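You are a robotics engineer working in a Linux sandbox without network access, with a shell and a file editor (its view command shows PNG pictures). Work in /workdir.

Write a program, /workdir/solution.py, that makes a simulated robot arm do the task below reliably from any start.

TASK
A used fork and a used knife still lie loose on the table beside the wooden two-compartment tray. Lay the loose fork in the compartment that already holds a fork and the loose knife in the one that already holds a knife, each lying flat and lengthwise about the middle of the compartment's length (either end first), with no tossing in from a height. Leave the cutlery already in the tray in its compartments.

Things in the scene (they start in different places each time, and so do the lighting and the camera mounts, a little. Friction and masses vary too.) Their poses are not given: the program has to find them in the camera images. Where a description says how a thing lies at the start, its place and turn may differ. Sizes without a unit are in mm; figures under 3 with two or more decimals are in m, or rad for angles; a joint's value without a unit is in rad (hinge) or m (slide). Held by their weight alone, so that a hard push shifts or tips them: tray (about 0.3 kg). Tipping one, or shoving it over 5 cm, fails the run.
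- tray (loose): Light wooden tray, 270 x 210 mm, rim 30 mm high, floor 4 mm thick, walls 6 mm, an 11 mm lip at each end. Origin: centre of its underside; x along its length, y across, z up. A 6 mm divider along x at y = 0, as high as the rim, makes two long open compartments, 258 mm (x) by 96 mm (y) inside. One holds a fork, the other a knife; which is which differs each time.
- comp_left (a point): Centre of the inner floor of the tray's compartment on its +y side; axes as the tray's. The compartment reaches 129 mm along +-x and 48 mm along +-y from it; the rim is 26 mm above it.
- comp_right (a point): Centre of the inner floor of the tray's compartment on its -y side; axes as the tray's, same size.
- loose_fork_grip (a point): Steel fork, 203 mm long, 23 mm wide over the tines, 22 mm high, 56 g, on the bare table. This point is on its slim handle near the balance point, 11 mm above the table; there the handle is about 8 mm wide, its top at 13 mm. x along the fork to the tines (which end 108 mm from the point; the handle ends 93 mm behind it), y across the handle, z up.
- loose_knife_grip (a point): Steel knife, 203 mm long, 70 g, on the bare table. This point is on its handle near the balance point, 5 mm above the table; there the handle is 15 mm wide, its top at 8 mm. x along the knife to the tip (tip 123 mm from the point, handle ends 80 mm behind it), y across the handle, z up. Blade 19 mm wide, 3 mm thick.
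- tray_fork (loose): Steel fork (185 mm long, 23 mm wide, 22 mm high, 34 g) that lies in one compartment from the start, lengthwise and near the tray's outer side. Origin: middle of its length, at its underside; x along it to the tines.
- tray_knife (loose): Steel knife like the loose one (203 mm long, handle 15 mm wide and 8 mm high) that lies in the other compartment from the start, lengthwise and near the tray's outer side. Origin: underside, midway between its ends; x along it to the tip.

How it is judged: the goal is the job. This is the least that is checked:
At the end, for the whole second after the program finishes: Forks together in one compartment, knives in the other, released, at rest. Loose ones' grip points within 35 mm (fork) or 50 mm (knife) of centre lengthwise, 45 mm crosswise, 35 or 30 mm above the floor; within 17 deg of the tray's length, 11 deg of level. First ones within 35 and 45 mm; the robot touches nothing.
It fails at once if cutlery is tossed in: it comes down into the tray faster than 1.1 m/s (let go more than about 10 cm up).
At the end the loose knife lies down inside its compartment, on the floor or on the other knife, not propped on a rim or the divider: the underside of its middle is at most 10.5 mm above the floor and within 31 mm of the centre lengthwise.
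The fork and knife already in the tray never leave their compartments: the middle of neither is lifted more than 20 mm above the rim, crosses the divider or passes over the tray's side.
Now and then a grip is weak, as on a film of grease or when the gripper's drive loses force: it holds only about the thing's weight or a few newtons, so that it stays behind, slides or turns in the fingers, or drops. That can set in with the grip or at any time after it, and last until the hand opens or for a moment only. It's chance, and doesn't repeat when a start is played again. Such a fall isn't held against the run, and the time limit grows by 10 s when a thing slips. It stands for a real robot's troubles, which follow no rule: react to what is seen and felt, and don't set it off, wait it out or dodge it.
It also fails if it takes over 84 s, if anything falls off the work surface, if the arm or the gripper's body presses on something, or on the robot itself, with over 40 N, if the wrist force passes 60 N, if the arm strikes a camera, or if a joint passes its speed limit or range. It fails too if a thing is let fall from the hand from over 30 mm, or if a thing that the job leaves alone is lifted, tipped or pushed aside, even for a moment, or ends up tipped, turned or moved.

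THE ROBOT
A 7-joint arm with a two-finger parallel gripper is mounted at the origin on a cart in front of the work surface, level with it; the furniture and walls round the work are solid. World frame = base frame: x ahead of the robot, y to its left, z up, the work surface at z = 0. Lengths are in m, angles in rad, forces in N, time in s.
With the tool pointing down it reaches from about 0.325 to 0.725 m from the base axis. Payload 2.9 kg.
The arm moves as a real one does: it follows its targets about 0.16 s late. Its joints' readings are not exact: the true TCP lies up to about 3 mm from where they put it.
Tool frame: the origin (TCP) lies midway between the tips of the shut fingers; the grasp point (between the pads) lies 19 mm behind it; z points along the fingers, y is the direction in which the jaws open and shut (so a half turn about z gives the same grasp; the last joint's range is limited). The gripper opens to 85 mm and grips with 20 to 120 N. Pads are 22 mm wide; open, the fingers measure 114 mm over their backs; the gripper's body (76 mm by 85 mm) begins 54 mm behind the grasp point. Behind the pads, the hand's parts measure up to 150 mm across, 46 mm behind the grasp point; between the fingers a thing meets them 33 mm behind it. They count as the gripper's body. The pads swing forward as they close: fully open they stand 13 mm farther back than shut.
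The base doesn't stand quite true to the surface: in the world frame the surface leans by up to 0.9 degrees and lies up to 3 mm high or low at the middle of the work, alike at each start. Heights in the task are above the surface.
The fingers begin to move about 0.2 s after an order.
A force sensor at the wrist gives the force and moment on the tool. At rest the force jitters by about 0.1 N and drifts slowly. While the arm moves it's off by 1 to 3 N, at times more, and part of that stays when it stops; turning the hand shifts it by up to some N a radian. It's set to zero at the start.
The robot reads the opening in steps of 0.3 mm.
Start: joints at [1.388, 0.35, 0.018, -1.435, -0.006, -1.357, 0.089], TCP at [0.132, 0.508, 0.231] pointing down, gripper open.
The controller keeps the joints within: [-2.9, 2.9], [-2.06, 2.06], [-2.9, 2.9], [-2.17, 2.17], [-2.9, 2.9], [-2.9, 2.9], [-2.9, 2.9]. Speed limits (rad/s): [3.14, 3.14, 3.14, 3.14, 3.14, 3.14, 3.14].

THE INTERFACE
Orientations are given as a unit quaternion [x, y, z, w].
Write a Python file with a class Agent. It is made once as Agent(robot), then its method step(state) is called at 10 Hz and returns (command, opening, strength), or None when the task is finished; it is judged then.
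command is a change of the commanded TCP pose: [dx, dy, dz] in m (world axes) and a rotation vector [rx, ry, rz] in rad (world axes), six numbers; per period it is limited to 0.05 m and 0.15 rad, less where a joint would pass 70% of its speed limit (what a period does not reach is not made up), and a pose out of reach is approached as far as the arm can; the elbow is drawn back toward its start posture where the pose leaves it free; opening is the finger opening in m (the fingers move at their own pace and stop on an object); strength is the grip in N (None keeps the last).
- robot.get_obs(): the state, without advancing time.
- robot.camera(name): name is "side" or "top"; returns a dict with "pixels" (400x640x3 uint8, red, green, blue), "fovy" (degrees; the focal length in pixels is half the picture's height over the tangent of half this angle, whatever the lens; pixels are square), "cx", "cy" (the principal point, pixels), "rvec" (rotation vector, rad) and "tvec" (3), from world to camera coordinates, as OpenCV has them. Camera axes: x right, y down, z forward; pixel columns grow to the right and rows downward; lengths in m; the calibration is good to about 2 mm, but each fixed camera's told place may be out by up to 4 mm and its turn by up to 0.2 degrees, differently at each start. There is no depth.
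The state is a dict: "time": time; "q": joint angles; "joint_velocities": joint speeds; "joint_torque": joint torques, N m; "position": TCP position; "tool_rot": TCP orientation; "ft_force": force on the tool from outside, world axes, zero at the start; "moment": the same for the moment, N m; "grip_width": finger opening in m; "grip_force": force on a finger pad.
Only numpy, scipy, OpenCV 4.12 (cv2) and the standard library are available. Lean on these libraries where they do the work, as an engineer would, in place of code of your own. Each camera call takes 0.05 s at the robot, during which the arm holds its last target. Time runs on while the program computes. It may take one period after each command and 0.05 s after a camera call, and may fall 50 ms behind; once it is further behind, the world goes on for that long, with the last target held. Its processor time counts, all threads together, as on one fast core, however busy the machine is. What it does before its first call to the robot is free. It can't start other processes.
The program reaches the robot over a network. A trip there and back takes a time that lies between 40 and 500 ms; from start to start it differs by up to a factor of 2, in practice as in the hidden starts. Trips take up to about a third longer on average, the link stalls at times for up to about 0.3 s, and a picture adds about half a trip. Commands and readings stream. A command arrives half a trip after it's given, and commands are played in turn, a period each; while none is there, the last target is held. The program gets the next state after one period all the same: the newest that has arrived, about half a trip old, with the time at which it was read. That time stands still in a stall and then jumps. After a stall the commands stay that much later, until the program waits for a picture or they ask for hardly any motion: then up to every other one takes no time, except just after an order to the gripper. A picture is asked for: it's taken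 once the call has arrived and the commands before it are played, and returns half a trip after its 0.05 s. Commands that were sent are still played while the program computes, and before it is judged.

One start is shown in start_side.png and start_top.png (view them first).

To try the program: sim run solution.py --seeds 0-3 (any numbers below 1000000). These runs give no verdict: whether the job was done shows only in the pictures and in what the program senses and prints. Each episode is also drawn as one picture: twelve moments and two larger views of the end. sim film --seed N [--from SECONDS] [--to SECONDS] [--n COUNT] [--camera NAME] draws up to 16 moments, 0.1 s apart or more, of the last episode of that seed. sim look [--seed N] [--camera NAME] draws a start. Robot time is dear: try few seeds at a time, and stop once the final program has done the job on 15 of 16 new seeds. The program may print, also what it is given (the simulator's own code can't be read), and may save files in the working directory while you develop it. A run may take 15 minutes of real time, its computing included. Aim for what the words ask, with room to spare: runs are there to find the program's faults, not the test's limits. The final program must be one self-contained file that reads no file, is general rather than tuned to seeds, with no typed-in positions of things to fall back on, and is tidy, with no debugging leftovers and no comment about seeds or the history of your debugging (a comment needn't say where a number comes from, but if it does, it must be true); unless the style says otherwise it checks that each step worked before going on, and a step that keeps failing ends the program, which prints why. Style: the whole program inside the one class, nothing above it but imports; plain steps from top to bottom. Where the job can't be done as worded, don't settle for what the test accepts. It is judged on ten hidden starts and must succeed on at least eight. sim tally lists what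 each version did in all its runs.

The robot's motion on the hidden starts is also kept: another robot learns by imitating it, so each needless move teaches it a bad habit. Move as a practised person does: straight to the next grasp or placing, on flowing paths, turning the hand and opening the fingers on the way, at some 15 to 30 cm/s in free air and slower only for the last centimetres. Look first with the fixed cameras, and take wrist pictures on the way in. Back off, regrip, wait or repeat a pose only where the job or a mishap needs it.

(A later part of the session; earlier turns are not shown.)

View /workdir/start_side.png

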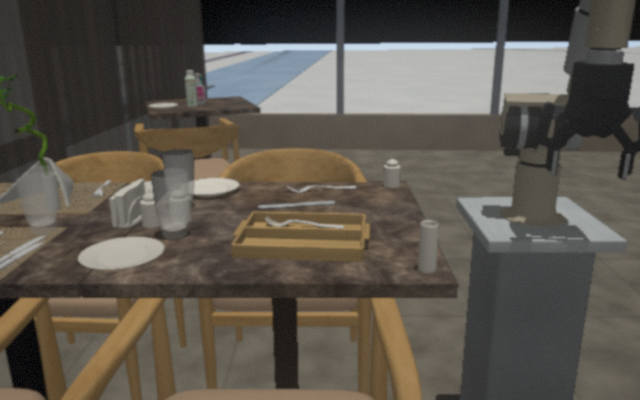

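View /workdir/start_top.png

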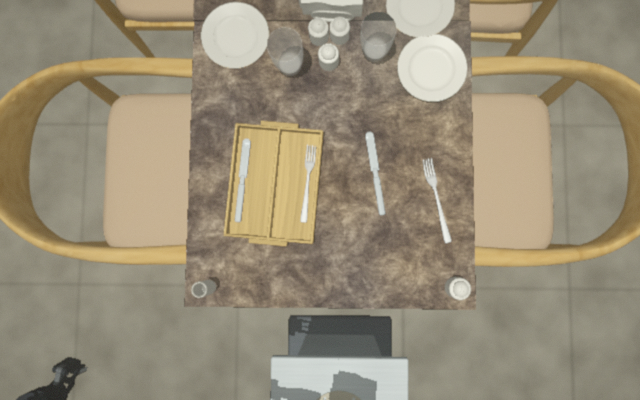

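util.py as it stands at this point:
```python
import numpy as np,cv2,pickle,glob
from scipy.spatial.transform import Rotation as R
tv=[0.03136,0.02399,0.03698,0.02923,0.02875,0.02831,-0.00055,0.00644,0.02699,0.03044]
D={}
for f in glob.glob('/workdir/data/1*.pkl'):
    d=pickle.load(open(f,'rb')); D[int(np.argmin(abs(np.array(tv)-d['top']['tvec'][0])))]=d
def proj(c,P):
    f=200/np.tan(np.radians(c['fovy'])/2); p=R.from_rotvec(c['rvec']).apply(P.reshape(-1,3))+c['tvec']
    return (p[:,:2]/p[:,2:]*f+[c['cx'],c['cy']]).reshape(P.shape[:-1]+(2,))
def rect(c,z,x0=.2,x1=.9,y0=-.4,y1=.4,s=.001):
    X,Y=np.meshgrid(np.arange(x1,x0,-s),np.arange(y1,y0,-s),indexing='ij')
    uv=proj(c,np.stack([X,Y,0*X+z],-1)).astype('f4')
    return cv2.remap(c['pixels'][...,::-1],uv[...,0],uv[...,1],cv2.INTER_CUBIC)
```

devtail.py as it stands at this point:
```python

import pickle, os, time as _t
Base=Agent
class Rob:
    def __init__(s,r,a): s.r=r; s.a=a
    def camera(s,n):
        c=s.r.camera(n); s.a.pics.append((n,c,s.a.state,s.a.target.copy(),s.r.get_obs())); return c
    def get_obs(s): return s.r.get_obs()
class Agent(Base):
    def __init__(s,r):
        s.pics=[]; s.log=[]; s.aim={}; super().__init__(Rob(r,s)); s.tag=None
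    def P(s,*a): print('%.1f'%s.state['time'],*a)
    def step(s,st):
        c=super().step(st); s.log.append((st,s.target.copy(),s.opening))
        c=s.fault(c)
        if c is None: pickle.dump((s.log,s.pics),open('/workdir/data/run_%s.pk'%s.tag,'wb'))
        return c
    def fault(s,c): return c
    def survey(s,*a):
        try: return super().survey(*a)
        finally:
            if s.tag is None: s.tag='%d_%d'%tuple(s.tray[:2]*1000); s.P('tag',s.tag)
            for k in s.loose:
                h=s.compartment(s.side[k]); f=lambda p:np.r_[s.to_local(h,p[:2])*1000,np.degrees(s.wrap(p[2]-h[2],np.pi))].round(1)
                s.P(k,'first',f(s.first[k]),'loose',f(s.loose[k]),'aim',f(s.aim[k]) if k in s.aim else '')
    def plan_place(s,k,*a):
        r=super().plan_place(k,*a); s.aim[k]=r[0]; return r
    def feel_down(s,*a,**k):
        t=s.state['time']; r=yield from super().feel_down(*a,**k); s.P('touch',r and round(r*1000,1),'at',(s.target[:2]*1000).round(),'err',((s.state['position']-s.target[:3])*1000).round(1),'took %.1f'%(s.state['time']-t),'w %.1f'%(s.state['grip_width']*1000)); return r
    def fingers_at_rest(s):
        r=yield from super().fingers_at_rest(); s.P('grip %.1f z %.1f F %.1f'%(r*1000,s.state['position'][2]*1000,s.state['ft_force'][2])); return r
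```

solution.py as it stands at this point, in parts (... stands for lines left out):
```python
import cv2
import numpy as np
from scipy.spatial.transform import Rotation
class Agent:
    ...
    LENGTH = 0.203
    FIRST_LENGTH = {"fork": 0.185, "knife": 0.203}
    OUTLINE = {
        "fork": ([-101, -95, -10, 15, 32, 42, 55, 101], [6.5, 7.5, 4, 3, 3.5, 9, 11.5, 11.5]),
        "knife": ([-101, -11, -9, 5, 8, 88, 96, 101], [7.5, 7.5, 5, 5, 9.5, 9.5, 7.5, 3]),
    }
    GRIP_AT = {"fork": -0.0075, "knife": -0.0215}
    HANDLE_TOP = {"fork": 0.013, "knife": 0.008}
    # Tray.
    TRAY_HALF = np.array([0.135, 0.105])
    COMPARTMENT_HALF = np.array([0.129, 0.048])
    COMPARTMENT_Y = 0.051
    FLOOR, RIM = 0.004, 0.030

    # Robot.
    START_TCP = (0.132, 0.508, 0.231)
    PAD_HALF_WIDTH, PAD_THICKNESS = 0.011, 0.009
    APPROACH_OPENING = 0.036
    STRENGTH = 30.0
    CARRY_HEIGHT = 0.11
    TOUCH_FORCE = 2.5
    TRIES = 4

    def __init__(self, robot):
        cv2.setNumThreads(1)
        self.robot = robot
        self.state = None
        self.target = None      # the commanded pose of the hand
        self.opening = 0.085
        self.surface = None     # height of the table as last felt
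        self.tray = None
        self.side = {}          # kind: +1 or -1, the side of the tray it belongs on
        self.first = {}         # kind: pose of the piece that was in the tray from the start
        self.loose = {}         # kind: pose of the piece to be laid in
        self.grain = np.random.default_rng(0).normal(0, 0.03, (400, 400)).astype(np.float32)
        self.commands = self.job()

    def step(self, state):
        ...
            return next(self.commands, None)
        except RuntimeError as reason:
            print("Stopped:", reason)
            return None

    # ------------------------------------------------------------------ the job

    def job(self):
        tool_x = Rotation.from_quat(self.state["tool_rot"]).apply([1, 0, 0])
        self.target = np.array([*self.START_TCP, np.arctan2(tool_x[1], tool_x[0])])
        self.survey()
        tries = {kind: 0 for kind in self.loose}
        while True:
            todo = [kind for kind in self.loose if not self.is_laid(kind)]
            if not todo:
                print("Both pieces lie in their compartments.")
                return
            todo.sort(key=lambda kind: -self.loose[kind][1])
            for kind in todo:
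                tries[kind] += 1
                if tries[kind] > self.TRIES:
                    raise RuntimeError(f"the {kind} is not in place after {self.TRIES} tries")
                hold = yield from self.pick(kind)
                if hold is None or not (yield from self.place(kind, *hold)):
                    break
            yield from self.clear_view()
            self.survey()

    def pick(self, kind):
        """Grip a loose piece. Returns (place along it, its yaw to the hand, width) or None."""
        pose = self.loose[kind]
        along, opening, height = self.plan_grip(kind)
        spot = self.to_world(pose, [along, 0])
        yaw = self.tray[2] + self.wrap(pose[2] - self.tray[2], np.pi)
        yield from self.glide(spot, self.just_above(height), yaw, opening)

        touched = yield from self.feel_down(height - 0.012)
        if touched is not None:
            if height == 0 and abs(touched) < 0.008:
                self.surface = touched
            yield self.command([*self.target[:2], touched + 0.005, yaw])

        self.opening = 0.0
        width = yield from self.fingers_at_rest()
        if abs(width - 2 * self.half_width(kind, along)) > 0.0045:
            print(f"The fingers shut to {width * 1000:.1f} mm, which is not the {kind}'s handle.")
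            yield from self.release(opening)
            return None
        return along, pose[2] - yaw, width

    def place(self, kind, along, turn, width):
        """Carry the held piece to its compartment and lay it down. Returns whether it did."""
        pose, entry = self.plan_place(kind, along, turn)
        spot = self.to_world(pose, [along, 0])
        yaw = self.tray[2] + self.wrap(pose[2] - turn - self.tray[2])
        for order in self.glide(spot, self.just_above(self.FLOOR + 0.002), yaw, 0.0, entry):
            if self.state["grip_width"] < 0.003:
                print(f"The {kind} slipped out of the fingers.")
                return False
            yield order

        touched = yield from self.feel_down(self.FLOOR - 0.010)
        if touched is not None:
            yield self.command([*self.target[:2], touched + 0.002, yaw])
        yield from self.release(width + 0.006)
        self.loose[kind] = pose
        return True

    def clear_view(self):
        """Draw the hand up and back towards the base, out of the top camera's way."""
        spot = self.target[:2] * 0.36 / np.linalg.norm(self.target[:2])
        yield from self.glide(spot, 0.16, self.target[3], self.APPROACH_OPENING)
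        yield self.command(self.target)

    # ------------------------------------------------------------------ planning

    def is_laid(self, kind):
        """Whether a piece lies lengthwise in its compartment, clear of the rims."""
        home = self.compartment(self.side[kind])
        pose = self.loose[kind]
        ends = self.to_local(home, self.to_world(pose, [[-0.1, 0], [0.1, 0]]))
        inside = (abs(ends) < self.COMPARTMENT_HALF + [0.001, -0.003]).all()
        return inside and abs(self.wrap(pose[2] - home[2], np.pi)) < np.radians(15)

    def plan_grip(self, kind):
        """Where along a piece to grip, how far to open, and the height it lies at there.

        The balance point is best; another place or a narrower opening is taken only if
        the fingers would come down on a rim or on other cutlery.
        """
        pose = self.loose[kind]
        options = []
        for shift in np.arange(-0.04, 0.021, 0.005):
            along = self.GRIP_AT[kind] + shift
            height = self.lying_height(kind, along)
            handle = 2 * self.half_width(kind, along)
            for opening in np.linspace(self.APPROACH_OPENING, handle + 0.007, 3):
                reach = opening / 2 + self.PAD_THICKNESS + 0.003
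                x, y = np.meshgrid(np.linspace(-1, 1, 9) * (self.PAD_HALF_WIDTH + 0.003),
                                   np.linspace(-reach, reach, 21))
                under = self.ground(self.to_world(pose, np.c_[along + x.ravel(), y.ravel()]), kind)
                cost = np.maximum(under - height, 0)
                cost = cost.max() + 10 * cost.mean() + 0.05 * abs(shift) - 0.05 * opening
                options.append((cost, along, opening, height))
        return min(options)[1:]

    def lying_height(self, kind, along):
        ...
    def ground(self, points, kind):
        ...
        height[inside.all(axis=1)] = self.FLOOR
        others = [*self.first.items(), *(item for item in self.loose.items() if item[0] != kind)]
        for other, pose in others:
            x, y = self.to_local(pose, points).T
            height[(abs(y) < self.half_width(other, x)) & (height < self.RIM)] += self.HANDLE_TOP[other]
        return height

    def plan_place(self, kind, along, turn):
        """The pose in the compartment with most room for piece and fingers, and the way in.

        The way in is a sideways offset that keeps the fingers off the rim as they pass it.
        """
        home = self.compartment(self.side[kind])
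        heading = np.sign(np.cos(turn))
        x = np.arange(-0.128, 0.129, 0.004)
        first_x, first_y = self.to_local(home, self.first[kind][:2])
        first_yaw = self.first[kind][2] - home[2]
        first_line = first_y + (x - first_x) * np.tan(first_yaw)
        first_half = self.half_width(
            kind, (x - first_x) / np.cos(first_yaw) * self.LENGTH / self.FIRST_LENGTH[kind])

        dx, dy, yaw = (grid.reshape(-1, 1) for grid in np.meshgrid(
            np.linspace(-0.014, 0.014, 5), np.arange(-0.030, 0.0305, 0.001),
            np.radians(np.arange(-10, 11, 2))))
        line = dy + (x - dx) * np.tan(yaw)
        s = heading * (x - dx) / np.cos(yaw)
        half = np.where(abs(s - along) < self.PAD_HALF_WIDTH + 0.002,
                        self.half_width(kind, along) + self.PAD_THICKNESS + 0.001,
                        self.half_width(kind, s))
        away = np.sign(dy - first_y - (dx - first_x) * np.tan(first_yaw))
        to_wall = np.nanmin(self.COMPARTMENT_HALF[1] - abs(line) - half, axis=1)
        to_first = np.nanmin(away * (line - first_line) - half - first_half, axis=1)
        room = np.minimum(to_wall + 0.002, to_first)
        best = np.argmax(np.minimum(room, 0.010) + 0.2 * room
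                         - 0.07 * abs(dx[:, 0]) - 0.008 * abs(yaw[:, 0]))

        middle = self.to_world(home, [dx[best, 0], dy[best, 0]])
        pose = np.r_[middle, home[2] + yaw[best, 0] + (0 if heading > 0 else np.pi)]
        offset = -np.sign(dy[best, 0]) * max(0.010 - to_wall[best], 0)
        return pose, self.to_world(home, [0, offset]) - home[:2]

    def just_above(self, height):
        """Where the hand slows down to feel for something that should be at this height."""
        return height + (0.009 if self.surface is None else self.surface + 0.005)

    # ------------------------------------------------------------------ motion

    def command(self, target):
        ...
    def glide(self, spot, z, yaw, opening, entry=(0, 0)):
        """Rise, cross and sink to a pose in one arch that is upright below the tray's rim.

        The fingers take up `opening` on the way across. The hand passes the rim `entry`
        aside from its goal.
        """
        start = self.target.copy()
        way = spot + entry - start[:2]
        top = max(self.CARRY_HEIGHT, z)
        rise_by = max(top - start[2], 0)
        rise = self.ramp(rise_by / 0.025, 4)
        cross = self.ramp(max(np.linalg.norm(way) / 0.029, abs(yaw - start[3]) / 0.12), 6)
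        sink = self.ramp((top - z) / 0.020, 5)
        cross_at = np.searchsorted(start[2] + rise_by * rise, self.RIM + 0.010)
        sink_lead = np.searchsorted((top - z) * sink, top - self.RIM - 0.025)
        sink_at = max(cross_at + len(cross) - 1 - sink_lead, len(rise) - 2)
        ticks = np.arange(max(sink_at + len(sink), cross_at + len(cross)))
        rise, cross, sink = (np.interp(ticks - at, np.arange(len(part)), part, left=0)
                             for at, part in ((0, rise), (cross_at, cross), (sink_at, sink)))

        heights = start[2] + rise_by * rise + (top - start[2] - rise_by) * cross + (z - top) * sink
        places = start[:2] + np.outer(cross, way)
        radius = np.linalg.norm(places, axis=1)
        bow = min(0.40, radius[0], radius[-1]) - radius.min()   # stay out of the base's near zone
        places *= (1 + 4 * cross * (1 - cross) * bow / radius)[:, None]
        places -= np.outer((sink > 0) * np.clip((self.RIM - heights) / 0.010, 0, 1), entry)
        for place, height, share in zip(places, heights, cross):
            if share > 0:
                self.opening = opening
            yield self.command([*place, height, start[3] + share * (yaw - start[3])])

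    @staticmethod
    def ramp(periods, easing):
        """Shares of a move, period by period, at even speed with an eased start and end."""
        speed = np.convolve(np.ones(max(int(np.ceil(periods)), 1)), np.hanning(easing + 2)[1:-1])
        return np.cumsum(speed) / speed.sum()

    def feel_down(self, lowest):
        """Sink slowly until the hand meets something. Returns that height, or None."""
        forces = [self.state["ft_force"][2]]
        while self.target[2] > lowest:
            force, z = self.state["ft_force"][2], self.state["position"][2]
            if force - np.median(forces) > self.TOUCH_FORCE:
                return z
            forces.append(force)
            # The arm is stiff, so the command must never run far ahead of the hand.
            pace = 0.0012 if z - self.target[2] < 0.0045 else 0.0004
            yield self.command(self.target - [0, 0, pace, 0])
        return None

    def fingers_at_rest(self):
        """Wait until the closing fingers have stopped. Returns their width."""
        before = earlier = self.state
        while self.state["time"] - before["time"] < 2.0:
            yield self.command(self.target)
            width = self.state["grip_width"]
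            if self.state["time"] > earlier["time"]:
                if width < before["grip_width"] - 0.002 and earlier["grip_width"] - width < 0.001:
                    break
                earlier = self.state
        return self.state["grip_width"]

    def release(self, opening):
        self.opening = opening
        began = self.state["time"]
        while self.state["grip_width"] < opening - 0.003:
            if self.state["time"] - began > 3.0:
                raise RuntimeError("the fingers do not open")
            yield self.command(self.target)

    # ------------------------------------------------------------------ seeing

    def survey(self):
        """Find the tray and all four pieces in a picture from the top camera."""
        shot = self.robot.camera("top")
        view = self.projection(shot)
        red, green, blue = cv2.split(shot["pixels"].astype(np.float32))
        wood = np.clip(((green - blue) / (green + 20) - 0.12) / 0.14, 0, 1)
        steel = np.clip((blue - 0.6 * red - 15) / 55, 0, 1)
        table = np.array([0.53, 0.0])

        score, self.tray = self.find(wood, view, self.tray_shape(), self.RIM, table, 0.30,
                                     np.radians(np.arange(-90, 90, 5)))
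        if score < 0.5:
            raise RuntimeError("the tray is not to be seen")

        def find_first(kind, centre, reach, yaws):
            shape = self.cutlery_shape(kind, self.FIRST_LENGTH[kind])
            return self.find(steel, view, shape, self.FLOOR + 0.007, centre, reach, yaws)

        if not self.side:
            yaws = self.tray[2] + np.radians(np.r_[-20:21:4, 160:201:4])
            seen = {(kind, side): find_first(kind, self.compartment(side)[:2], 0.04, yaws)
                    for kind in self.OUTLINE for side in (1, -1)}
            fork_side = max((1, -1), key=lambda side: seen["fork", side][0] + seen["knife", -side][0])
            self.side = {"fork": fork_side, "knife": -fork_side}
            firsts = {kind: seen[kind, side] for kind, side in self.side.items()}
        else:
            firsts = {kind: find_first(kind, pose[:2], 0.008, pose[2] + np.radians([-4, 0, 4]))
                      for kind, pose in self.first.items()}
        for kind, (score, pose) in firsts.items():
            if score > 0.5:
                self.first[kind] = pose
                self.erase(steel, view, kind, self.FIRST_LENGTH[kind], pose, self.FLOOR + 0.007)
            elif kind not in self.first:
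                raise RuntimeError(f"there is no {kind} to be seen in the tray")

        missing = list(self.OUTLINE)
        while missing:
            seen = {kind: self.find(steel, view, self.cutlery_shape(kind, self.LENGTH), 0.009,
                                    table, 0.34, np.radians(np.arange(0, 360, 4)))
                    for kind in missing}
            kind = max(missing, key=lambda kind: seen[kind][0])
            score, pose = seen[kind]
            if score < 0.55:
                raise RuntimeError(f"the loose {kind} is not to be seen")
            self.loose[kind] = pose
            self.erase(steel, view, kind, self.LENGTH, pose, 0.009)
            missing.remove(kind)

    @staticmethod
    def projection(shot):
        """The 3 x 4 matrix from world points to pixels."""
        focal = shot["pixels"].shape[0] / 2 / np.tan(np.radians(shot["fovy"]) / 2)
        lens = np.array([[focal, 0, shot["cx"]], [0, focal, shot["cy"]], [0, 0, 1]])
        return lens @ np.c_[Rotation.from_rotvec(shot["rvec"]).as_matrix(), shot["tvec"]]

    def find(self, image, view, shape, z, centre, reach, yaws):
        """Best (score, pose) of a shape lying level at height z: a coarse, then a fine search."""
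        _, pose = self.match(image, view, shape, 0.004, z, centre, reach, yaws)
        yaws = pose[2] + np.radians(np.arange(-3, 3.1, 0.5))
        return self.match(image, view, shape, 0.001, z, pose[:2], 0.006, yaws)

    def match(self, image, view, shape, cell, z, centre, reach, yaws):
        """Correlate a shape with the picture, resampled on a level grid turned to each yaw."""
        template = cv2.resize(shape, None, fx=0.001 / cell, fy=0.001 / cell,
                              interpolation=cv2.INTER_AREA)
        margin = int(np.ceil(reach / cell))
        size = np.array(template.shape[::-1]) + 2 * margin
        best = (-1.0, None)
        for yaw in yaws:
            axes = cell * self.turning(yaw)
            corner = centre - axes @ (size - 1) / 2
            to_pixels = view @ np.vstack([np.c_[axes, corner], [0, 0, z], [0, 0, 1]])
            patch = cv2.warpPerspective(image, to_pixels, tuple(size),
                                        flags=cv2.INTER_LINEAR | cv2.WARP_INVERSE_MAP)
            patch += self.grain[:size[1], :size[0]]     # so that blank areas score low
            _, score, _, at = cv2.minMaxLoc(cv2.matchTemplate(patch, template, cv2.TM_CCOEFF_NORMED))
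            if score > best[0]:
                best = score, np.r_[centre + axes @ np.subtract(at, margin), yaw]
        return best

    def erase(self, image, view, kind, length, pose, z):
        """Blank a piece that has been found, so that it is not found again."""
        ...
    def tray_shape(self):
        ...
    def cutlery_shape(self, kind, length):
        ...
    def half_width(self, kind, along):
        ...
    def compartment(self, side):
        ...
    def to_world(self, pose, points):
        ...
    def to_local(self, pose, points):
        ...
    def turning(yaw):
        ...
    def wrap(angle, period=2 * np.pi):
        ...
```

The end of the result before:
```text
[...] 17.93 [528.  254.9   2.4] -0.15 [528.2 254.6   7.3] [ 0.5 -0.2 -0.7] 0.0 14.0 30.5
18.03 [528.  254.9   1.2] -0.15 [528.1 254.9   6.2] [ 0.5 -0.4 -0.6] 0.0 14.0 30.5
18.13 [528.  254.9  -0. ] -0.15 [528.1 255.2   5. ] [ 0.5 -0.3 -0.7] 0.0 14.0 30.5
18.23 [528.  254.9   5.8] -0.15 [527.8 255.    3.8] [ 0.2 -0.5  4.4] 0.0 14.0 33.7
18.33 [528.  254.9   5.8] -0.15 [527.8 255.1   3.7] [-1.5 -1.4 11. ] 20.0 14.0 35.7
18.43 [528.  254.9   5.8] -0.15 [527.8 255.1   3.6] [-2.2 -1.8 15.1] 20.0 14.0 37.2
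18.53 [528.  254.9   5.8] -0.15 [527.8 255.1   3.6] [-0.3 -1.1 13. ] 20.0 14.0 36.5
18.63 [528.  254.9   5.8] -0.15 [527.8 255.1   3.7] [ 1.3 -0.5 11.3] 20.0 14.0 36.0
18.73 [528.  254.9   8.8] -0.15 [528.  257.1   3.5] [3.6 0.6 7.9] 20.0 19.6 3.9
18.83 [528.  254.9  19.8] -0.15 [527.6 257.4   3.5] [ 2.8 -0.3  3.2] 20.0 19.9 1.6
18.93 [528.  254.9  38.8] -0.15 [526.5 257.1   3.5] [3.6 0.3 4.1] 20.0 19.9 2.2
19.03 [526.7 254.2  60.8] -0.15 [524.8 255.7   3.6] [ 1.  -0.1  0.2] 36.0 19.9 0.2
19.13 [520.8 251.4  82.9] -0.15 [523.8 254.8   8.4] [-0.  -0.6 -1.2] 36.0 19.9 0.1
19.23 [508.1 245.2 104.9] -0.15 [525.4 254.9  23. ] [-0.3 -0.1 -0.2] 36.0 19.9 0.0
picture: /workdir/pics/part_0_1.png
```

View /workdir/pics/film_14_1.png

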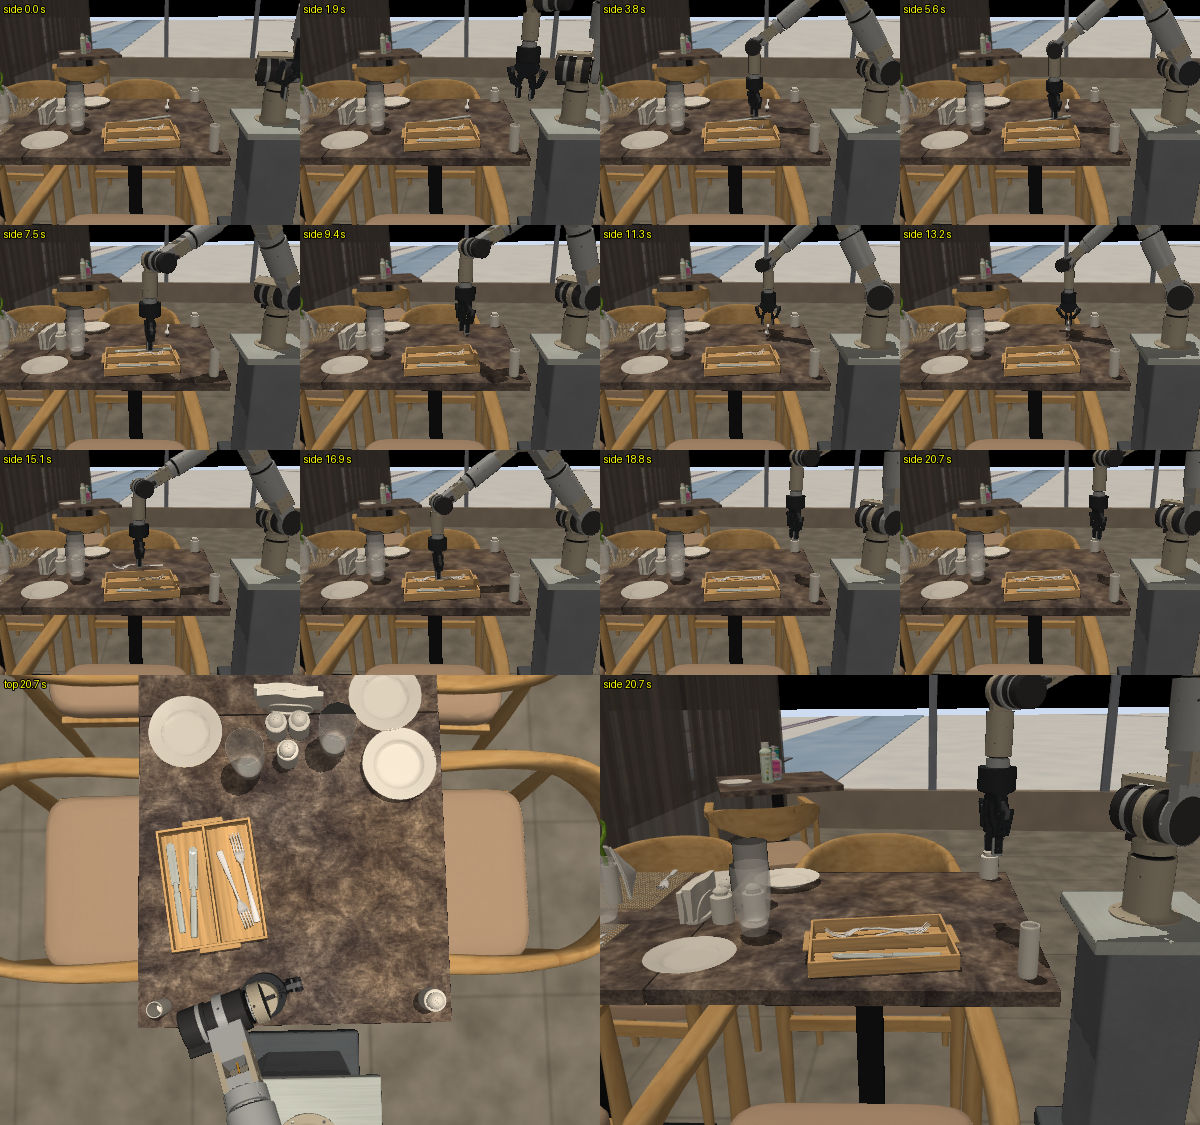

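```bash
cd /workdir; cat > ed.py <<'E'
s=open('solution.py').read()
def between(a,b,new):
    global s
    i=s.index(a); j=s.index(b,i); s=s[:i]+new+s[j:]
def rep(a,b):
    global s
    assert s.count(a)==1,a
    s=s.replace(a,b)
rep("    PAD_HALF_WIDTH, PAD_THICKNESS = 0.011, 0.009\n","    PAD_HALF_WIDTH = 0.011\n    TIP_THICKNESS, FINGER_THICKNESS = 0.010, 0.0145\n")
rep("""        self.grain =""","""        self.just_laid = None   # the piece that has been laid down but not yet looked at
        self.aim_error = None   # where the camera sees the hand arrive, less where it was sent
        self.grain =""")
between("    def job(self):","    def clear_view",'''    def job(self):
        tool_x = Rotation.from_quat(self.state["tool_rot"]).apply([1, 0, 0])
        self.target = np.array([*self.START_TCP, np.arctan2(tool_x[1], tool_x[0])])
        self.survey()
        tries = {kind: 0 for kind in self.loose}
        while todo := [kind for kind in self.loose if not self.is_laid(kind)]:
            # The easier placing goes first: it shows the aim error before the tighter one.
            todo.sort(key=lambda kind: -self.plan_place(kind, self.GRIP_AT[kind])[1])
            for kind in todo:
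                tries[kind] += 1
                if tries[kind] > self.TRIES:
                    raise RuntimeError(f"the {kind} is not in place after {self.TRIES} tries")
                hold = yield from self.pick(kind)
                if hold is None or not (yield from self.place(kind, *hold)):
                    break
            yield from self.clear_view()
            self.survey()
        print("Both pieces lie in their compartments.")

    def pick(self, kind):
        """Grip a loose piece. Returns (place along it, grip width), or None on a miss."""
        pose = self.loose[kind]
        along, opening, height = self.plan_grip(kind)
        spot = self.to_world(pose, [along, 0])
        yaw = self.tray[2] + self.wrap(pose[2] - self.tray[2], np.pi)
        yield from self.glide(spot, self.just_above(height), yaw, opening)

        touched = yield from self.feel_down(spot, height - 0.012)
        self.opening = 0.0
        if touched is not None:
            if height == 0 and abs(touched) < 0.008:
                self.surface = touched
            yield self.command([*self.target[:2], touched + 0.0045, yaw])
        yield self.command(self.target)
        if self.just_laid:
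            self.check_laid()

        width = yield from self.fingers_at_rest(opening)
        if abs(width + 0.001 - 2 * self.half_width(kind, along)) > 0.004:
            print(f"The fingers shut to {width * 1000:.1f} mm, which is not the {kind}'s handle.")
            yield from self.release(opening)
            return None
        return along, width

    def place(self, kind, along, width):
        """Carry the held piece to its compartment and lay it down. Returns whether it did."""
        pose, _, wall_gap, inward = self.plan_place(kind, along)
        spot = self.to_world(pose, [along, 0])
        yaw = self.tray[2] + self.wrap(pose[2] - self.tray[2], np.pi)
        rim_margin = 0.008
        if self.aim_error is not None:
            spot, rim_margin = spot - self.aim_error, 0.004

        # Next to a wall, the fingers pass the rim a little inward and move over below it.
        entry, slow_at = spot, self.just_above(self.FLOOR + 0.002)
        if wall_gap < rim_margin:
            entry, slow_at = spot + inward * (rim_margin - wall_gap), self.just_above(0.013)
        for order in self.glide(entry, slow_at, yaw, 0.0):
            if self.has_slipped(kind):
                return False
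            yield order

        for _ in range(self.TRIES):
            touched = yield from self.feel_down(spot, self.FLOOR - 0.010)
            if self.has_slipped(kind):
                return False
            if touched is None or touched < (self.surface or 0) + 0.019:
                break
            print(f"The {kind} was held up {touched * 1000:.0f} mm high: moving off the rim.")
            yield from self.wait_at([*self.target[:2], touched + 0.008, yaw], 4)
            spot = self.target[:2] + 0.004 * inward
            yield from self.wait_at([*spot, self.target[2], yaw], 3)
        if touched is not None:
            if touched > self.RIM:
                raise RuntimeError(f"the {kind} does not go down into its compartment")
            self.opening = width + 0.005
            yield self.command([*self.target[:2], touched + 0.003, yaw])
        yield from self.release(width + 0.005)
        self.loose[kind], self.just_laid = pose, kind
        return True

    def has_slipped(self, kind):
        empty = self.state["grip_width"] < 0.002
        if empty:
            print(f"The {kind} slipped out of the fingers.")
        return empty

''')
rep("""        yield self.command(self.target)

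    # ------------------------------------------------------------------ planning""","""
    # ------------------------------------------------------------------ planning""")
rep("opening / 2 + self.PAD_THICKNESS + 0.003","opening / 2 + self.FINGER_THICKNESS + 0.002")
between("    def plan_place","        x = np.arange(-0.128",'''    def plan_place(self, kind, along):
        """Choose the pose in the compartment that leaves most room for piece and fingers.

        Returns the pose, that room, the gap to the nearer wall and the direction away from it.
        """
        home = self.compartment(self.side[kind])
        heading = 1 if np.cos(self.loose[kind][2] - home[2]) > 0 else -1
''')
between("        half = np.where(abs(s - along)","    def just_above",'''        half = self.half_width(kind, s)
        pads = np.where(abs(s - along) < self.PAD_HALF_WIDTH + 0.002,
                        self.half_width(kind, along) + 0.001, np.nan)
        away = np.sign(dy - first_y - (dx - first_x) * np.tan(first_yaw))
        to_first = away * (line - first_line) - first_half
        to_wall = self.COMPARTMENT_HALF[1] - abs(line)
        wall_gap = np.nanmin(to_wall - np.fmax(half, pads + self.FINGER_THICKNESS), axis=1)
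        piece_gap = np.nanmin(to_first - half, axis=1)
        finger_gap = np.nanmin(to_first - pads - self.TIP_THICKNESS, axis=1)

        # A fingertip on the first piece matters less than the two pieces overlapping.
        room = np.minimum(wall_gap + 0.002, piece_gap)
        room -= 0.5 * np.maximum(room - finger_gap, 0)
        merit = np.minimum(room, 0.010) + 0.2 * room - 0.07 * abs(dx[:, 0]) - 0.008 * abs(yaw[:, 0])
        best = np.argmax(np.where(wall_gap > 0, merit, -np.inf))

        middle = self.to_world(home, [dx[best, 0], dy[best, 0]])
        pose = np.r_[middle, home[2] + yaw[best, 0] + (0 if heading > 0 else np.pi)]
        inward = self.turning(home[2])[:, 1] * (-1 if dy[best, 0] > 0 else 1)
        return pose, room[best], wall_gap[best], inward

''')
rep("(0.009 if self.surface is None else self.surface + 0.005)","(0.007 if self.surface is None else self.surface + 0.003)")
between("    def glide","        top = max",'''    def wait_at(self, target, periods):
        for _ in range(periods):
            yield self.command(target)

    def glide(self, spot, z, yaw, opening):
        """Rise, cross and sink to a pose in one arch that is upright below the tray's rim.

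        The fingers take up `opening` on the way across.
        """
        start = self.target.copy()
        way = spot - start[:2]
''')
between("        bow = min","        for place, height",'''        bow = max(min(0.40, radius[0], radius[-1]) - radius.min(), 0)   # round the robot's base
        places *= (1 + 4 * cross * (1 - cross) * bow / radius)[:, None]
''')
between("    def feel_down","    def release",'''    def feel_down(self, spot, lowest):
        """Sink slowly onto a spot until the hand meets something. Returns that height, or None."""
        forces = [self.state["ft_force"][2]]
        while self.target[2] > lowest:
            force, z = self.state["ft_force"][2], self.state["position"][2]
            if force - np.median(forces) > self.TOUCH_FORCE:
                return z
            forces.append(force)
            # The arm is stiff, so the command must never run far ahead of the hand.
            lead = z - self.target[2]
            aside = np.clip(spot - self.target[:2], -0.003, 0.003) * (lead < 0.007)
            pace = 0.0013 if lead < 0.005 and np.allclose(spot, self.target[:2]) else 0.0004
            yield self.command(self.target + [*aside, -pace, 0])
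        return None

    def fingers_at_rest(self, opening):
        """Wait until the fingers, closing from an opening, have stopped. Returns their width."""
        began = last = self.state
        while self.state["time"] - began["time"] < 2.0:
            yield self.command(self.target)
            if self.state["time"] > last["time"]:
                width = self.state["grip_width"]
                if width < opening - 0.002 and last["grip_width"] - width < 0.001:
                    break
                last = self.state
        return self.state["grip_width"]

''')
rep("< opening - 0.003:","< opening - 0.002:")
between("    def survey","    @staticmethod\n    def projection",'''    def survey(self):
        """Find the tray and all four pieces, with the arm out of the way."""
        steel, view = self.look()
        missing = list(self.OUTLINE)
        while missing:
            seen = {kind: self.find(steel, view, self.cutlery_shape(kind, self.LENGTH), 0.009,
                                    self.WORK_CENTRE, 0.34, np.radians(np.arange(0, 360, 4)))
                    for kind in missing}
            kind = max(missing, key=lambda kind: seen[kind][0])
            score, pose = seen[kind]
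            if score < 0.6:
                raise RuntimeError(f"the loose {kind} is not to be seen")
            self.loose[kind] = pose
            self.erase(steel, view, kind, self.LENGTH, pose, 0.009)
            missing.remove(kind)
        self.just_laid = None

    def check_laid(self):
        """See where the piece just laid came to lie, and learn the aim error from it."""
        kind, self.just_laid = self.just_laid, None
        steel, view = self.look()
        aim = self.loose[kind]
        score, pose = self.find(steel, view, self.cutlery_shape(kind, self.LENGTH),
                                self.FLOOR + 0.005, aim[:2], 0.008, [aim[2]])
        if score < 0.75 or abs(pose[2] - aim[2]) > np.radians(2.2):
            print(f"The {kind} is hidden or not quite where it was laid; it gets another look.")
        elif self.aim_error is None:
            self.aim_error = self.turning(aim[2])[:, 1] * self.to_local(aim, pose[:2])[1]

    def look(self):
        """Take a top picture and find the tray and the two pieces first in it.

        Returns a map of what looks like steel, with those two blanked, and the projection.
        """
        shot = self.robot.camera("top")
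        view = self.projection(shot)
        red, green, blue = cv2.split(shot["pixels"].astype(np.float32))
        wood = np.clip(((green - blue) / (green + 20) - 0.12) / 0.14, 0, 1)
        steel = np.clip((blue - 0.6 * red - 15) / 55, 0, 1)

        if self.tray is None:
            search = self.WORK_CENTRE, 0.30, np.radians(np.arange(-90, 90, 5))
        else:
            search = self.tray[:2], 0.05, self.tray[2] + np.radians(np.arange(-15, 16, 5))
        score, pose = self.find(wood, view, self.tray_shape(), self.RIM, *search)
        if score > 0.5:
            self.tray = pose
        elif self.tray is None:
            raise RuntimeError("the tray is not to be seen")

        def find_first(kind, centre, reach, yaws):
            shape = self.cutlery_shape(kind, self.FIRST_LENGTH[kind])
            return self.find(steel, view, shape, self.FLOOR + 0.005, centre, reach, yaws)

        def search_compartment(kind, side):
            yaws = self.tray[2] + np.radians(np.r_[-24:25:4, 156:205:4])
            return find_first(kind, self.compartment(side)[:2], 0.04, yaws)

        if not self.side:
            side = max((1, -1), key=lambda side: search_compartment("fork", side)[0]
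                       + search_compartment("knife", -side)[0])
            self.side = {"fork": side, "knife": -side}
        for kind, side in self.side.items():
            score = 0
            if kind in self.first:
                known = self.first[kind]
                score, pose = find_first(kind, known[:2], 0.008, known[2] + np.radians([-4, 0, 4]))
            if score < 0.6:
                score, pose = search_compartment(kind, side)
            if score >= 0.6:
                self.first[kind] = pose
            elif kind not in self.first:
                raise RuntimeError(f"there is no {kind} to be seen in the tray")
            self.erase(steel, view, kind, self.FIRST_LENGTH[kind], self.first[kind], self.FLOOR + 0.005)
        return steel, view

''')
rep("    START_TCP = (0.132, 0.508, 0.231)\n","    START_TCP = (0.132, 0.508, 0.231)\n    WORK_CENTRE = np.array([0.525, 0.0])    # the middle of the arm's reach\n")
open('solution.py','w').write(s)
E
python3 ed.py
sed -i 's/def fingers_at_rest(s):/def fingers_at_rest(s,*a):/; s/super().fingers_at_rest()/super().fingers_at_rest(*a)/' devtail.py
cat >> devtail.py <<'E'
    def check_laid(s):
        super().check_laid(); s.P('aim_error',None if s.aim_error is None else (s.aim_error*1000).round(1))
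    def place(s,k,*a):
        r=s.plan_place(k,a[0]); s.P('place',k,'room %.1f wall %.1f'%(r[1]*1000,r[2]*1000)); s.aim[k]=r[0]; return (yield from super().place(k,*a))
E
python3 - <<'E'
s=open('/workdir/devtail.py').read()
s=s.replace("""    def plan_place(s,k,*a):
        r=super().plan_place(k,*a); s.aim[k]=r[0]; return r
""","")
open('/workdir/devtail.py','w').write(s)
E
cat > t3.py <<'E'
from util import *
from solution import Agent
import time
T=pickle.load(open('tops.pkl','rb'))
class Rb:
    def camera(s,n): return s.c
for s in sorted(T):
    r=Rb(); r.c=T[s]; a=Agent(r); t=time.time(); a.survey(); t=time.time()-t
    st,v=a.look()
    for k in a.loose: a.erase(st,v,k,.203,a.loose[k],.009)
    fp=[a.find(st,v,a.cutlery_shape(k,.203),.009,a.WORK_CENTRE,.34,np.radians(np.arange(0,360,4))) for k in a.loose]
    o=[]
    for k in ('fork','knife'):
        t1=time.time();p,room,w,_=a.plan_place(k,a.GRIP_AT[k]); h=a.compartment(a.side[k]);t2=time.time(); g=a.plan_grip(k);t3=time.time()
        o.append('%s room %4.1f wall %4.1f %s %3.0f grip %s'%(k[0],room*1e3,w*1e3,(a.to_local(h,p[:2])*1e3).round(),np.degrees(a.wrap(p[2]-h[2],np.pi)),(np.array(g)*1e3).round().astype(int)))
    print(s,'%.2f %.3f %.3f'%(t,t2-t1,t3-t2),*o,'fp',*['%.2f %s'%(f[0],f[1][:2].round(2)) for f in fp])
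E
python3 t3.py
```

```text
0 0.35 0.009 0.007 f room  7.2 wall  5.2 [ 14. -21.]   6 grip [-8 36  0] k room  4.5 wall  3.0 [  7. -22.]   0 grip [-22  36   0] fp 0.50 [ 0.26 -0.24] 0.49 [0.24 0.03]
1 0.35 0.008 0.007 f room  5.6 wall  4.0 [ 14. -20.]  10 grip [-8 36  0] k room  3.5 wall  2.0 [ 7. 23.]   0 grip [-22  36   0] fp 0.50 [ 0.25 -0.24] 0.46 [ 0.25 -0.24]
2 0.36 0.008 0.007 f room 16.6 wall 14.6 [ 0. 14.]   0 grip [-8 36  0] k room 14.6 wall 13.0 [  0. -12.]   0 grip [-22  36   0] fp 0.60 [0.26 0.06] 0.59 [0.26 0.01]
3 0.36 0.008 0.007 f room 18.6 wall 16.6 [-0. 12.]   0 grip [-8 36  0] k room 12.5 wall 11.0 [  0. -14.]   0 grip [-22  36   0] fp 0.70 [0.26 0.  ] 0.70 [ 0.26 -0.01]
4 0.37 0.009 0.007 f room 16.6 wall 14.6 [ 0. 14.]   0 grip [-8 36  0] k room 13.5 wall 12.0 [  0. -13.]   0 grip [-22  36   0] fp 0.60 [0.61 0.15] 0.50 [0.61 0.15]
5 0.38 0.008 0.007 f room  5.7 wall  4.4 [-7. 24.]  -2 grip [-8 36  0] k room  0.9 wall  0.1 [-14. -26.]  -6 grip [-22  36   0] fp 0.73 [0.25 0.01] 0.64 [0.25 0.01]
6 0.37 0.007 0.007 f room  4.2 wall  2.7 [-14. -24.]  -6 grip [-8 36  0] k room 12.4 wall 15.0 [-0. 10.]   0 grip [-22  36   0] fp 0.73 [ 0.21 -0.02] 0.67 [ 0.21 -0.02]
7 0.36 0.009 0.007 f room 15.6 wall 13.6 [-0. 15.]   0 grip [-8 36  0] k room 13.2 wall 12.0 [  0. -13.]   0 grip [-22  36   0] fp 0.60 [0.26 0.01] 0.61 [0.26 0.01]
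8 0.37 0.008 0.007 f room  7.2 wall  5.2 [ -0. -22.]   4 grip [-8 36  0] k room 13.4 wall 15.0 [ 0. 10.]   0 grip [-22  36   0] fp 0.71 [0.54 0.12] 0.64 [0.54 0.12]
9 0.36 0.008 0.007 f room -0.1 wall  0.2 [-14. -26.]  -6 grip [-8 36  0] k room  6.1 wall  4.6 [ 7. 21.]  -4 grip [-22  36   0] fp 0.64 [0.26 0.03] 0.59 [0.26 0.  ]
10 0.35 0.008 0.006 f room  9.6 wall  8.5 [ 14. -20.]   4 grip [-8 36  0] k room 11.9 wall 10.0 [  0. -15.]   0 grip [-22  36   0] fp 0.67 [0.26 0.01] 0.63 [0.26 0.01]
11 0.36 0.008 0.007 f room 17.4 wall 15.6 [  0. -13.]   0 grip [-8 36  0] k room 12.5 wall 14.0 [-0. 11.]   0 grip [-22  36   0] fp 0.62 [ 0.26 -0.11] 0.55 [ 0.26 -0.11]
12 0.36 0.008 0.007 f room 16.6 wall 15.6 [-0. 13.]   0 grip [-8 36  0] k room 13.5 wall 12.0 [  0. -13.]   0 grip [-22  36   0] fp 0.53 [0.26 0.14] 0.60 [0.26 0.06]
13 0.36 0.008 0.007 f room 15.6 wall 13.6 [ 0. 15.]   0 grip [-8 36  0] k room 14.9 wall 13.0 [  0. -12.]   0 grip [-22  36   0] fp 0.67 [0.26 0.01] 0.69 [0.26 0.01]
14 0.36 0.008 0.007 f room 17.6 wall 15.6 [ -0. -13.]   0 grip [-8 36  0] k room 12.9 wall 14.0 [-0. 11.]   0 grip [-22  36   0] fp 0.72 [0.26 0.01] 0.64 [0.26 0.01]
15 0.37 0.008 0.007 f room 16.6 wall 14.6 [ -0. -14.]   0 grip [-8 36  0] k room 12.1 wall 13.0 [ 0. 12.]   0 grip [-22  36   0] fp 0.61 [0.26 0.08] 0.60 [0.26 0.  ]
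16 0.35 0.008 0.007 f room 14.6 wall 12.6 [-0. 16.]   0 grip [-8 36  0] k room  0.6 wall  0.8 [-7. 22.]   4 grip [-22  36   0] fp 0.77 [0.26 0.02] 0.67 [0.26 0.01]
17 0.36 0.008 0.007 f room 16.6 wall 14.6 [  0. -14.]   0 grip [-8 36  0] k room 14.5 wall 16.0 [-0.  9.]   0 grip [-22  36   0] fp 0.73 [0.26 0.01] 0.72 [0.26 0.01]
18 0.35 0.007 0.007 f room 15.7 wall 14.6 [ -0. -14.]   0 grip [-8 36  0] k room  3.0 wall  1.0 [-14. -24.]   0 grip [-22  36   0] fp 0.64 [0.25 0.02] 0.57 [0.25 0.  ]
19 0.35 0.007 0.006 f room 17.6 wall 15.6 [  0. -13.]   0 grip [-8 36  0] k room 12.4 wall 14.0 [ 0. 11.]   0 grip [-22  36   0] fp 0.74 [0.26 0.01] 0.66 [0.26 0.  ]
20 0.34 0.008 0.007 f room 16.6 wall 14.6 [  0. -14.]   0 grip [-8 36  0] k room 13.0 wall 14.0 [-0. 11.]   0 grip [-22  36   0] fp 0.60 [0.26 0.15] 0.61 [0.26 0.09]
21 0.35 0.007 0.006 f room 17.6 wall 15.6 [  0. -13.]   0 grip [-8 36  0] k room 12.6 wall 13.0 [-0. 12.]   0 grip [-22  36   0] fp 0.47 [0.62 0.31] 0.49 [0.5  0.32]
22 0.35 0.009 0.007 f room  8.0 wall  6.2 [-14.  20.]   6 grip [-8 36  0] k room  5.4 wall  3.4 [-14. -23.]  -8 grip [-22  36   0] fp 0.67 [0.26 0.09] 0.66 [0.26 0.01]
23 0.35 0.010 0.008 f room 16.6 wall 14.6 [-0. 14.]   0 grip [-8 36  0] k room 14.6 wall 13.0 [ -0. -12.]   0 grip [-22  36   0] fp 0.59 [0.26 0.07] 0.52 [0.26 0.14]
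24 0.35 0.008 0.007 f room 15.6 wall 13.6 [ 0. 15.]   0 grip [-8 36  0] k room 14.1 wall 13.0 [  0. -12.]   0 grip [-22  36   0] fp 0.68 [0.53 0.24] 0.72 [0.57 0.19]
25 0.35 0.011 0.007 f room  6.2 wall  4.2 [-14.  22.]   6 grip [-8 36  0] k room 12.6 wall 11.0 [  0. -14.]   0 grip [-22  36   0] fp 0.76 [0.26 0.01] 0.68 [0.26 0.01]
26 0.38 0.010 0.007 f room 16.6 wall 14.6 [ -0. -14.]   0 grip [-8 36  0] k room 14.0 wall 15.0 [-0. 10.]   0 grip [-22  36   0] fp 0.74 [ 0.26 -0.  ] 0.64 [ 0.26 -0.01]
27 0.39 0.010 0.007 f room 10.6 wall  8.6 [  0. -20.]   0 grip [-8 36  0] k room 13.3 wall 12.0 [ -0. -13.]   0 grip [-22  36   0] fp 0.69 [0.26 0.  ] 0.56 [0.26 0.1 ]
28 0.38 0.008 0.007 f room 16.6 wall 14.6 [ 0. 14.]   0 grip [-8 36  0] k room 13.1 wall 12.0 [  0. -13.]   0 grip [-22  36   0] fp 0.60 [0.25 0.  ] 0.68 [0.25 0.01]
29 0.37 0.008 0.007 f room  9.6 wall  7.7 [-14. -19.]  -6 grip [-8 36  0] k room  3.7 wall  2.4 [  0. -23.]  -2 grip [-22  36   0] fp 0.74 [0.26 0.01] 0.71 [0.26 0.  ]
30 0.38 0.009 0.007 f room 16.6 wall 14.6 [  0. -14.]   0 grip [-8 36  0] k room 12.4 wall 15.0 [-0. 10.]   0 grip [-22  36   0] fp 0.67 [0.25 0.02] 0.59 [0.26 0.02]
31 0.38 0.009 0.007 f room 17.5 wall 15.6 [ 0. 13.]   0 grip [-8 36  0] k room 12.2 wall 11.0 [ -0. -14.]   0 grip [-22  36   0] fp 0.69 [0.25 0.02] 0.62 [0.25 0.01]
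32 0.36 0.011 0.008 f room 18.5 wall 16.6 [  0. -12.]   0 grip [-8 36  0] k room 13.5 wall 15.0 [-0. 10.]   0 grip [-22  36   0] fp 0.63 [0.51 0.1 ] 0.63 [0.51 0.1 ]
33 0.38 0.009 0.008 f room 18.7 wall 17.6 [-0. 11.]   0 grip [-8 36  0] k room 13.1 wall 12.0 [  0. -13.]   0 grip [-22  36   0] fp 0.52 [0.24 0.02] 0.47 [ 0.26 -0.25]
34 0.38 0.009 0.007 f room 18.5 wall 16.6 [  0. -12.]   0 grip [-8 36  0] k room 12.5 wall 13.0 [-0. 12.]   0 grip [-22  36   0] fp 0.48 [ 0.26 -0.25] 0.49 [0.26 0.14]
35 0.38 0.011 0.008 f room  4.5 wall  2.9 [  0. -25.]   2 grip [-8 36  0] k room  0.5 wall  0.4 [ 14. -21.]   6 grip [-22  36   0] fp 0.64 [ 0.26 -0.1 ] 0.62 [ 0.26 -0.07]
36 0.40 0.009 0.008 f room 17.2 wall 15.6 [ 0. 13.]   0 grip [-8 36  0] k room 13.6 wall 12.0 [ -0. -13.]   0 grip [-22  36   0] fp 0.69 [0.25 0.02] 0.63 [0.25 0.  ]
37 0.38 0.009 0.007 f room 17.6 wall 15.6 [ 0. 13.]   0 grip [-8 36  0] k room 13.4 wall 12.0 [ -0. -13.]   0 grip [-22  36   0] fp 0.67 [0.24 0.03] 0.63 [ 0.23 -0.  ]
38 0.37 0.008 0.007 f room  5.5 wall  4.0 [14. 24.]  -2 grip [-13  36   0] k room 12.7 wall 14.0 [ 0. 11.]   0 grip [-22  36   0] fp 0.62 [0.26 0.01] 0.62 [0.26 0.  ]
39 0.36 0.010 0.007 f room 16.6 wall 14.6 [ -0. -14.]   0 grip [-8 36  0] k room 13.6 wall 14.0 [ 0. 11.]   0 grip [-22  36   0] fp 0.75 [0.26 0.  ] 0.68 [0.26 0.  ]
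40 0.38 0.010 0.008 f room 18.0 wall 16.6 [ -0. -12.]   0 grip [-8 36  0] k room 12.2 wall 14.0 [ 0. 11.]   0 grip [-22  36   0] fp 0.69 [0.26 0.  ] 0.61 [ 0.26 -0.  ]
41 0.40 0.009 0.008 f room 16.5 wall 14.6 [  0. -14.]   0 grip [-8 36  0] k room 13.1 wall 13.0 [ 0. 12.]   0 grip [-22  36   0] fp 0.66 [0.26 0.07] 0.57 [0.26 0.11]
42 0.39 0.008 0.007 f room  9.7 wall  7.7 [ 14. -19.]   6 grip [-8 36  0] k room 14.1 wall 13.0 [  0. -12.]   0 grip [-22  36   0] fp 0.68 [0.25 0.01] 0.61 [ 0.25 -0.  ]
43 0.37 0.008 0.006 f room 18.3 wall 16.6 [-0. 12.]   0 grip [-8 36  0] k room 12.8 wall 11.0 [  0. -14.]   0 grip [-22  36   0] fp 0.66 [0.26 0.02] 0.67 [0.26 0.09]
44 0.35 0.008 0.007 f room 16.6 wall 14.6 [-0. 14.]   0 grip [-8 36  0] k room 13.5 wall 12.0 [  0. -13.]   0 grip [-22  36   0] fp 0.71 [0.26 0.01] 0.72 [0.26 0.  ]
45 0.35 0.009 0.007 f room  9.4 wall  8.0 [-14. -16.] -10 grip [-8 36  0] k room 13.1 wall 14.0 [-0. 11.]   0 grip [-22  36   0] fp 0.62 [ 0.26 -0.13] 0.56 [ 0.26 -0.11]
46 0.37 0.008 0.007 f room 10.6 wall  9.5 [ 0. 17.]   6 grip [-8 36  0] k room  5.8 wall  4.3 [ 7. 21.]  -2 grip [-22  36   0] fp 0.69 [0.25 0.03] 0.63 [0.25 0.01]
47 0.38 0.009 0.008 f room 16.2 wall 14.6 [-0. 14.]   0 grip [-8 36  0] k room 14.0 wall 12.0 [  0. -13.]   0 grip [-22  36   0] fp 0.69 [0.26 0.  ] 0.64 [ 0.26 -0.  ]
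48 0.37 0.008 0.007 f room 19.6 wall 17.6 [ -0. -11.]   0 grip [-8 36  0] k room 12.6 wall 15.0 [-0. 10.]   0 grip [-22  36   0] fp 0.69 [0.26 0.06] 0.65 [0.26 0.01]
49 0.37 0.009 0.007 f room 17.7 wall 16.6 [ 0. 12.]   0 grip [-8 36  0] k room 12.3 wall 11.0 [ -0. -14.]   0 grip [-22  36   0] fp 0.65 [0.26 0.01] 0.75 [0.26 0.01]
50 0.38 0.009 0.008 f room 16.6 wall 14.6 [-0. 14.]   0 grip [-8 36  0] k room 14.6 wall 13.0 [  0. -12.]   0 grip [-22  36   0] fp 0.53 [ 0.26 -0.21] 0.52 [0.26 0.01]
51 0.37 0.008 0.007 f room 16.6 wall 14.6 [ -0. -14.]   0 grip [-8 36  0] k room 13.1 wall 14.0 [-0. 11.]   0 grip [-22  36   0] fp 0.75 [0.26 0.01] 0.68 [0.26 0.01]
52 0.35 0.009 0.007 f room 15.6 wall 13.6 [-0. 15.]   0 grip [-8 36  0] k room 15.0 wall 13.0 [ -0. -12.]   0 grip [-22  36   0] fp 0.64 [0.26 0.12] 0.67 [0.26 0.01]
53 0.37 0.008 0.007 f room 17.6 wall 15.6 [ -0. -13.]   0 grip [-8 36  0] k room  3.0 wall  1.0 [ -0. -24.]   0 grip [-22  36   0] fp 0.66 [0.26 0.  ] 0.57 [ 0.26 -0.  ]
54 0.37 0.009 0.007 f room 15.6 wall 13.6 [ -0. -15.]   0 grip [-8 36  0] k room 12.6 wall 13.0 [-0. 12.]   0 grip [-22  36   0] fp 0.63 [0.26 0.06] 0.60 [0.26 0.  ]
55 0.37 0.009 0.007 f room 18.0 wall 16.6 [ -0. -12.]   0 grip [-8 36  0] k room 12.5 wall 16.0 [-0.  9.]   0 grip [-22  36   0] fp 0.67 [0.25 0.02] 0.60 [0.25 0.01]
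56 0.37 0.009 0.007 f room 17.5 wall 15.6 [-0. 13.]   0 grip [-8 36  0] k room 13.0 wall 11.0 [ -0. -14.]   0 grip [-22  36   0] fp 0.72 [0.26 0.01] 0.68 [0.26 0.01]
57 0.37 0.009 0.007 f room  6.5 wall  4.5 [-14. -24.]   4 grip [-8 36  0] k room  1.2 wall  0.4 [14. 26.]  -8 grip [-22  36   0] fp 0.68 [0.25 0.01] 0.61 [0.26 0.  ]
58 0.38 0.008 0.007 f room 17.6 wall 16.6 [ -0. -12.]   0 grip [-8 36  0] k room  4.8 wall  3.7 [-14.  22.]   4 grip [-22  36   0] fp 0.62 [0.26 0.14] 0.66 [0.26 0.09]
59 0.37 0.009 0.008 f room 17.1 wall 15.6 [ -0. -13.]   0 grip [-8 36  0] k room 12.1 wall 13.0 [-0. 12.]   0 grip [-22  36   0] fp 0.65 [0.26 0.06] 0.60 [0.26 0.  ]
60 0.39 0.008 0.008 f room  2.7 wall  0.7 [ 14. -26.]   6 grip [-8 36  0] k room 14.3 wall 13.0 [  0. -12.]   0 grip [-22  36   0] fp 0.61 [ 0.26 -0.11] 0.62 [ 0.26 -0.08]
61 0.40 0.008 0.007 f room 12.1 wall 10.6 [  0. -18.]   0 grip [-8 36  0] k room 13.1 wall 14.0 [ 0. 11.]   0 grip [-22  36   0] fp 0.67 [0.26 0.  ] 0.57 [0.26 0.11]
62 0.37 0.008 0.007 f room 18.6 wall 16.6 [ -0. -12.]   0 grip [-8 36  0] k room 13.0 wall 15.0 [ 0. 10.]   0 grip [-22  36   0] fp 0.59 [ 0.26 -0.11] 0.55 [ 0.26 -0.11]
63 0.37 0.008 0.007 f room 15.6 wall 13.6 [ 0. 15.]   0 grip [-8 36  0] k room 13.1 wall 12.0 [  0. -13.]   0 grip [-22  36   0] fp 0.75 [0.26 0.02] 0.69 [0.26 0.01]
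64 0.39 0.008 0.007 f room  5.3 wall  3.6 [  0. -25.]   0 grip [-8 36  0] k room  9.4 wall  8.4 [-14.  18.]   8 grip [-22  36   0] fp 0.73 [0.59 0.19] 0.68 [0.59 0.19]
65 0.36 0.009 0.008 f room 17.6 wall 16.6 [ -0. -12.]   0 grip [-8 36  0] k room  9.0 wall  7.4 [-14. -19.]  -8 grip [-22  36   0] fp 0.50 [ 0.26 -0.24] 0.51 [0.26 0.16]
66 0.39 0.008 0.007 f room 20.1 wall 18.6 [ -0. -10.]   0 grip [-8 36  0] k room 12.5 wall 14.0 [-0. 11.]   0 grip [-22  36   0] fp 0.63 [0.51 0.12] 0.63 [ 0.26 -0.07]
67 0.38 0.008 0.007 f room 17.4 wall 15.6 [-0. 13.]   0 grip [-8 36  0] k room  9.9 wall  8.0 [ -0. -17.]   0 grip [-22  36   0] fp 0.58 [0.26 0.08] 0.64 [ 0.26 -0.04]
68 0.38 0.009 0.008 f room 16.6 wall 14.6 [ 0. 14.]   0 grip [-8 36  0] k room 14.5 wall 13.0 [  0. -12.]   0 grip [-22  36   0] fp 0.77 [0.26 0.  ] 0.73 [0.26 0.01]
69 0.37 0.007 0.007 f room 15.6 wall 13.6 [-0. 15.]   0 grip [-8 36  0] k room  3.9 wall  5.0 [-0. 20.]   0 grip [-22  36   0] fp 0.59 [0.26 0.  ] 0.62 [0.26 0.08]
```

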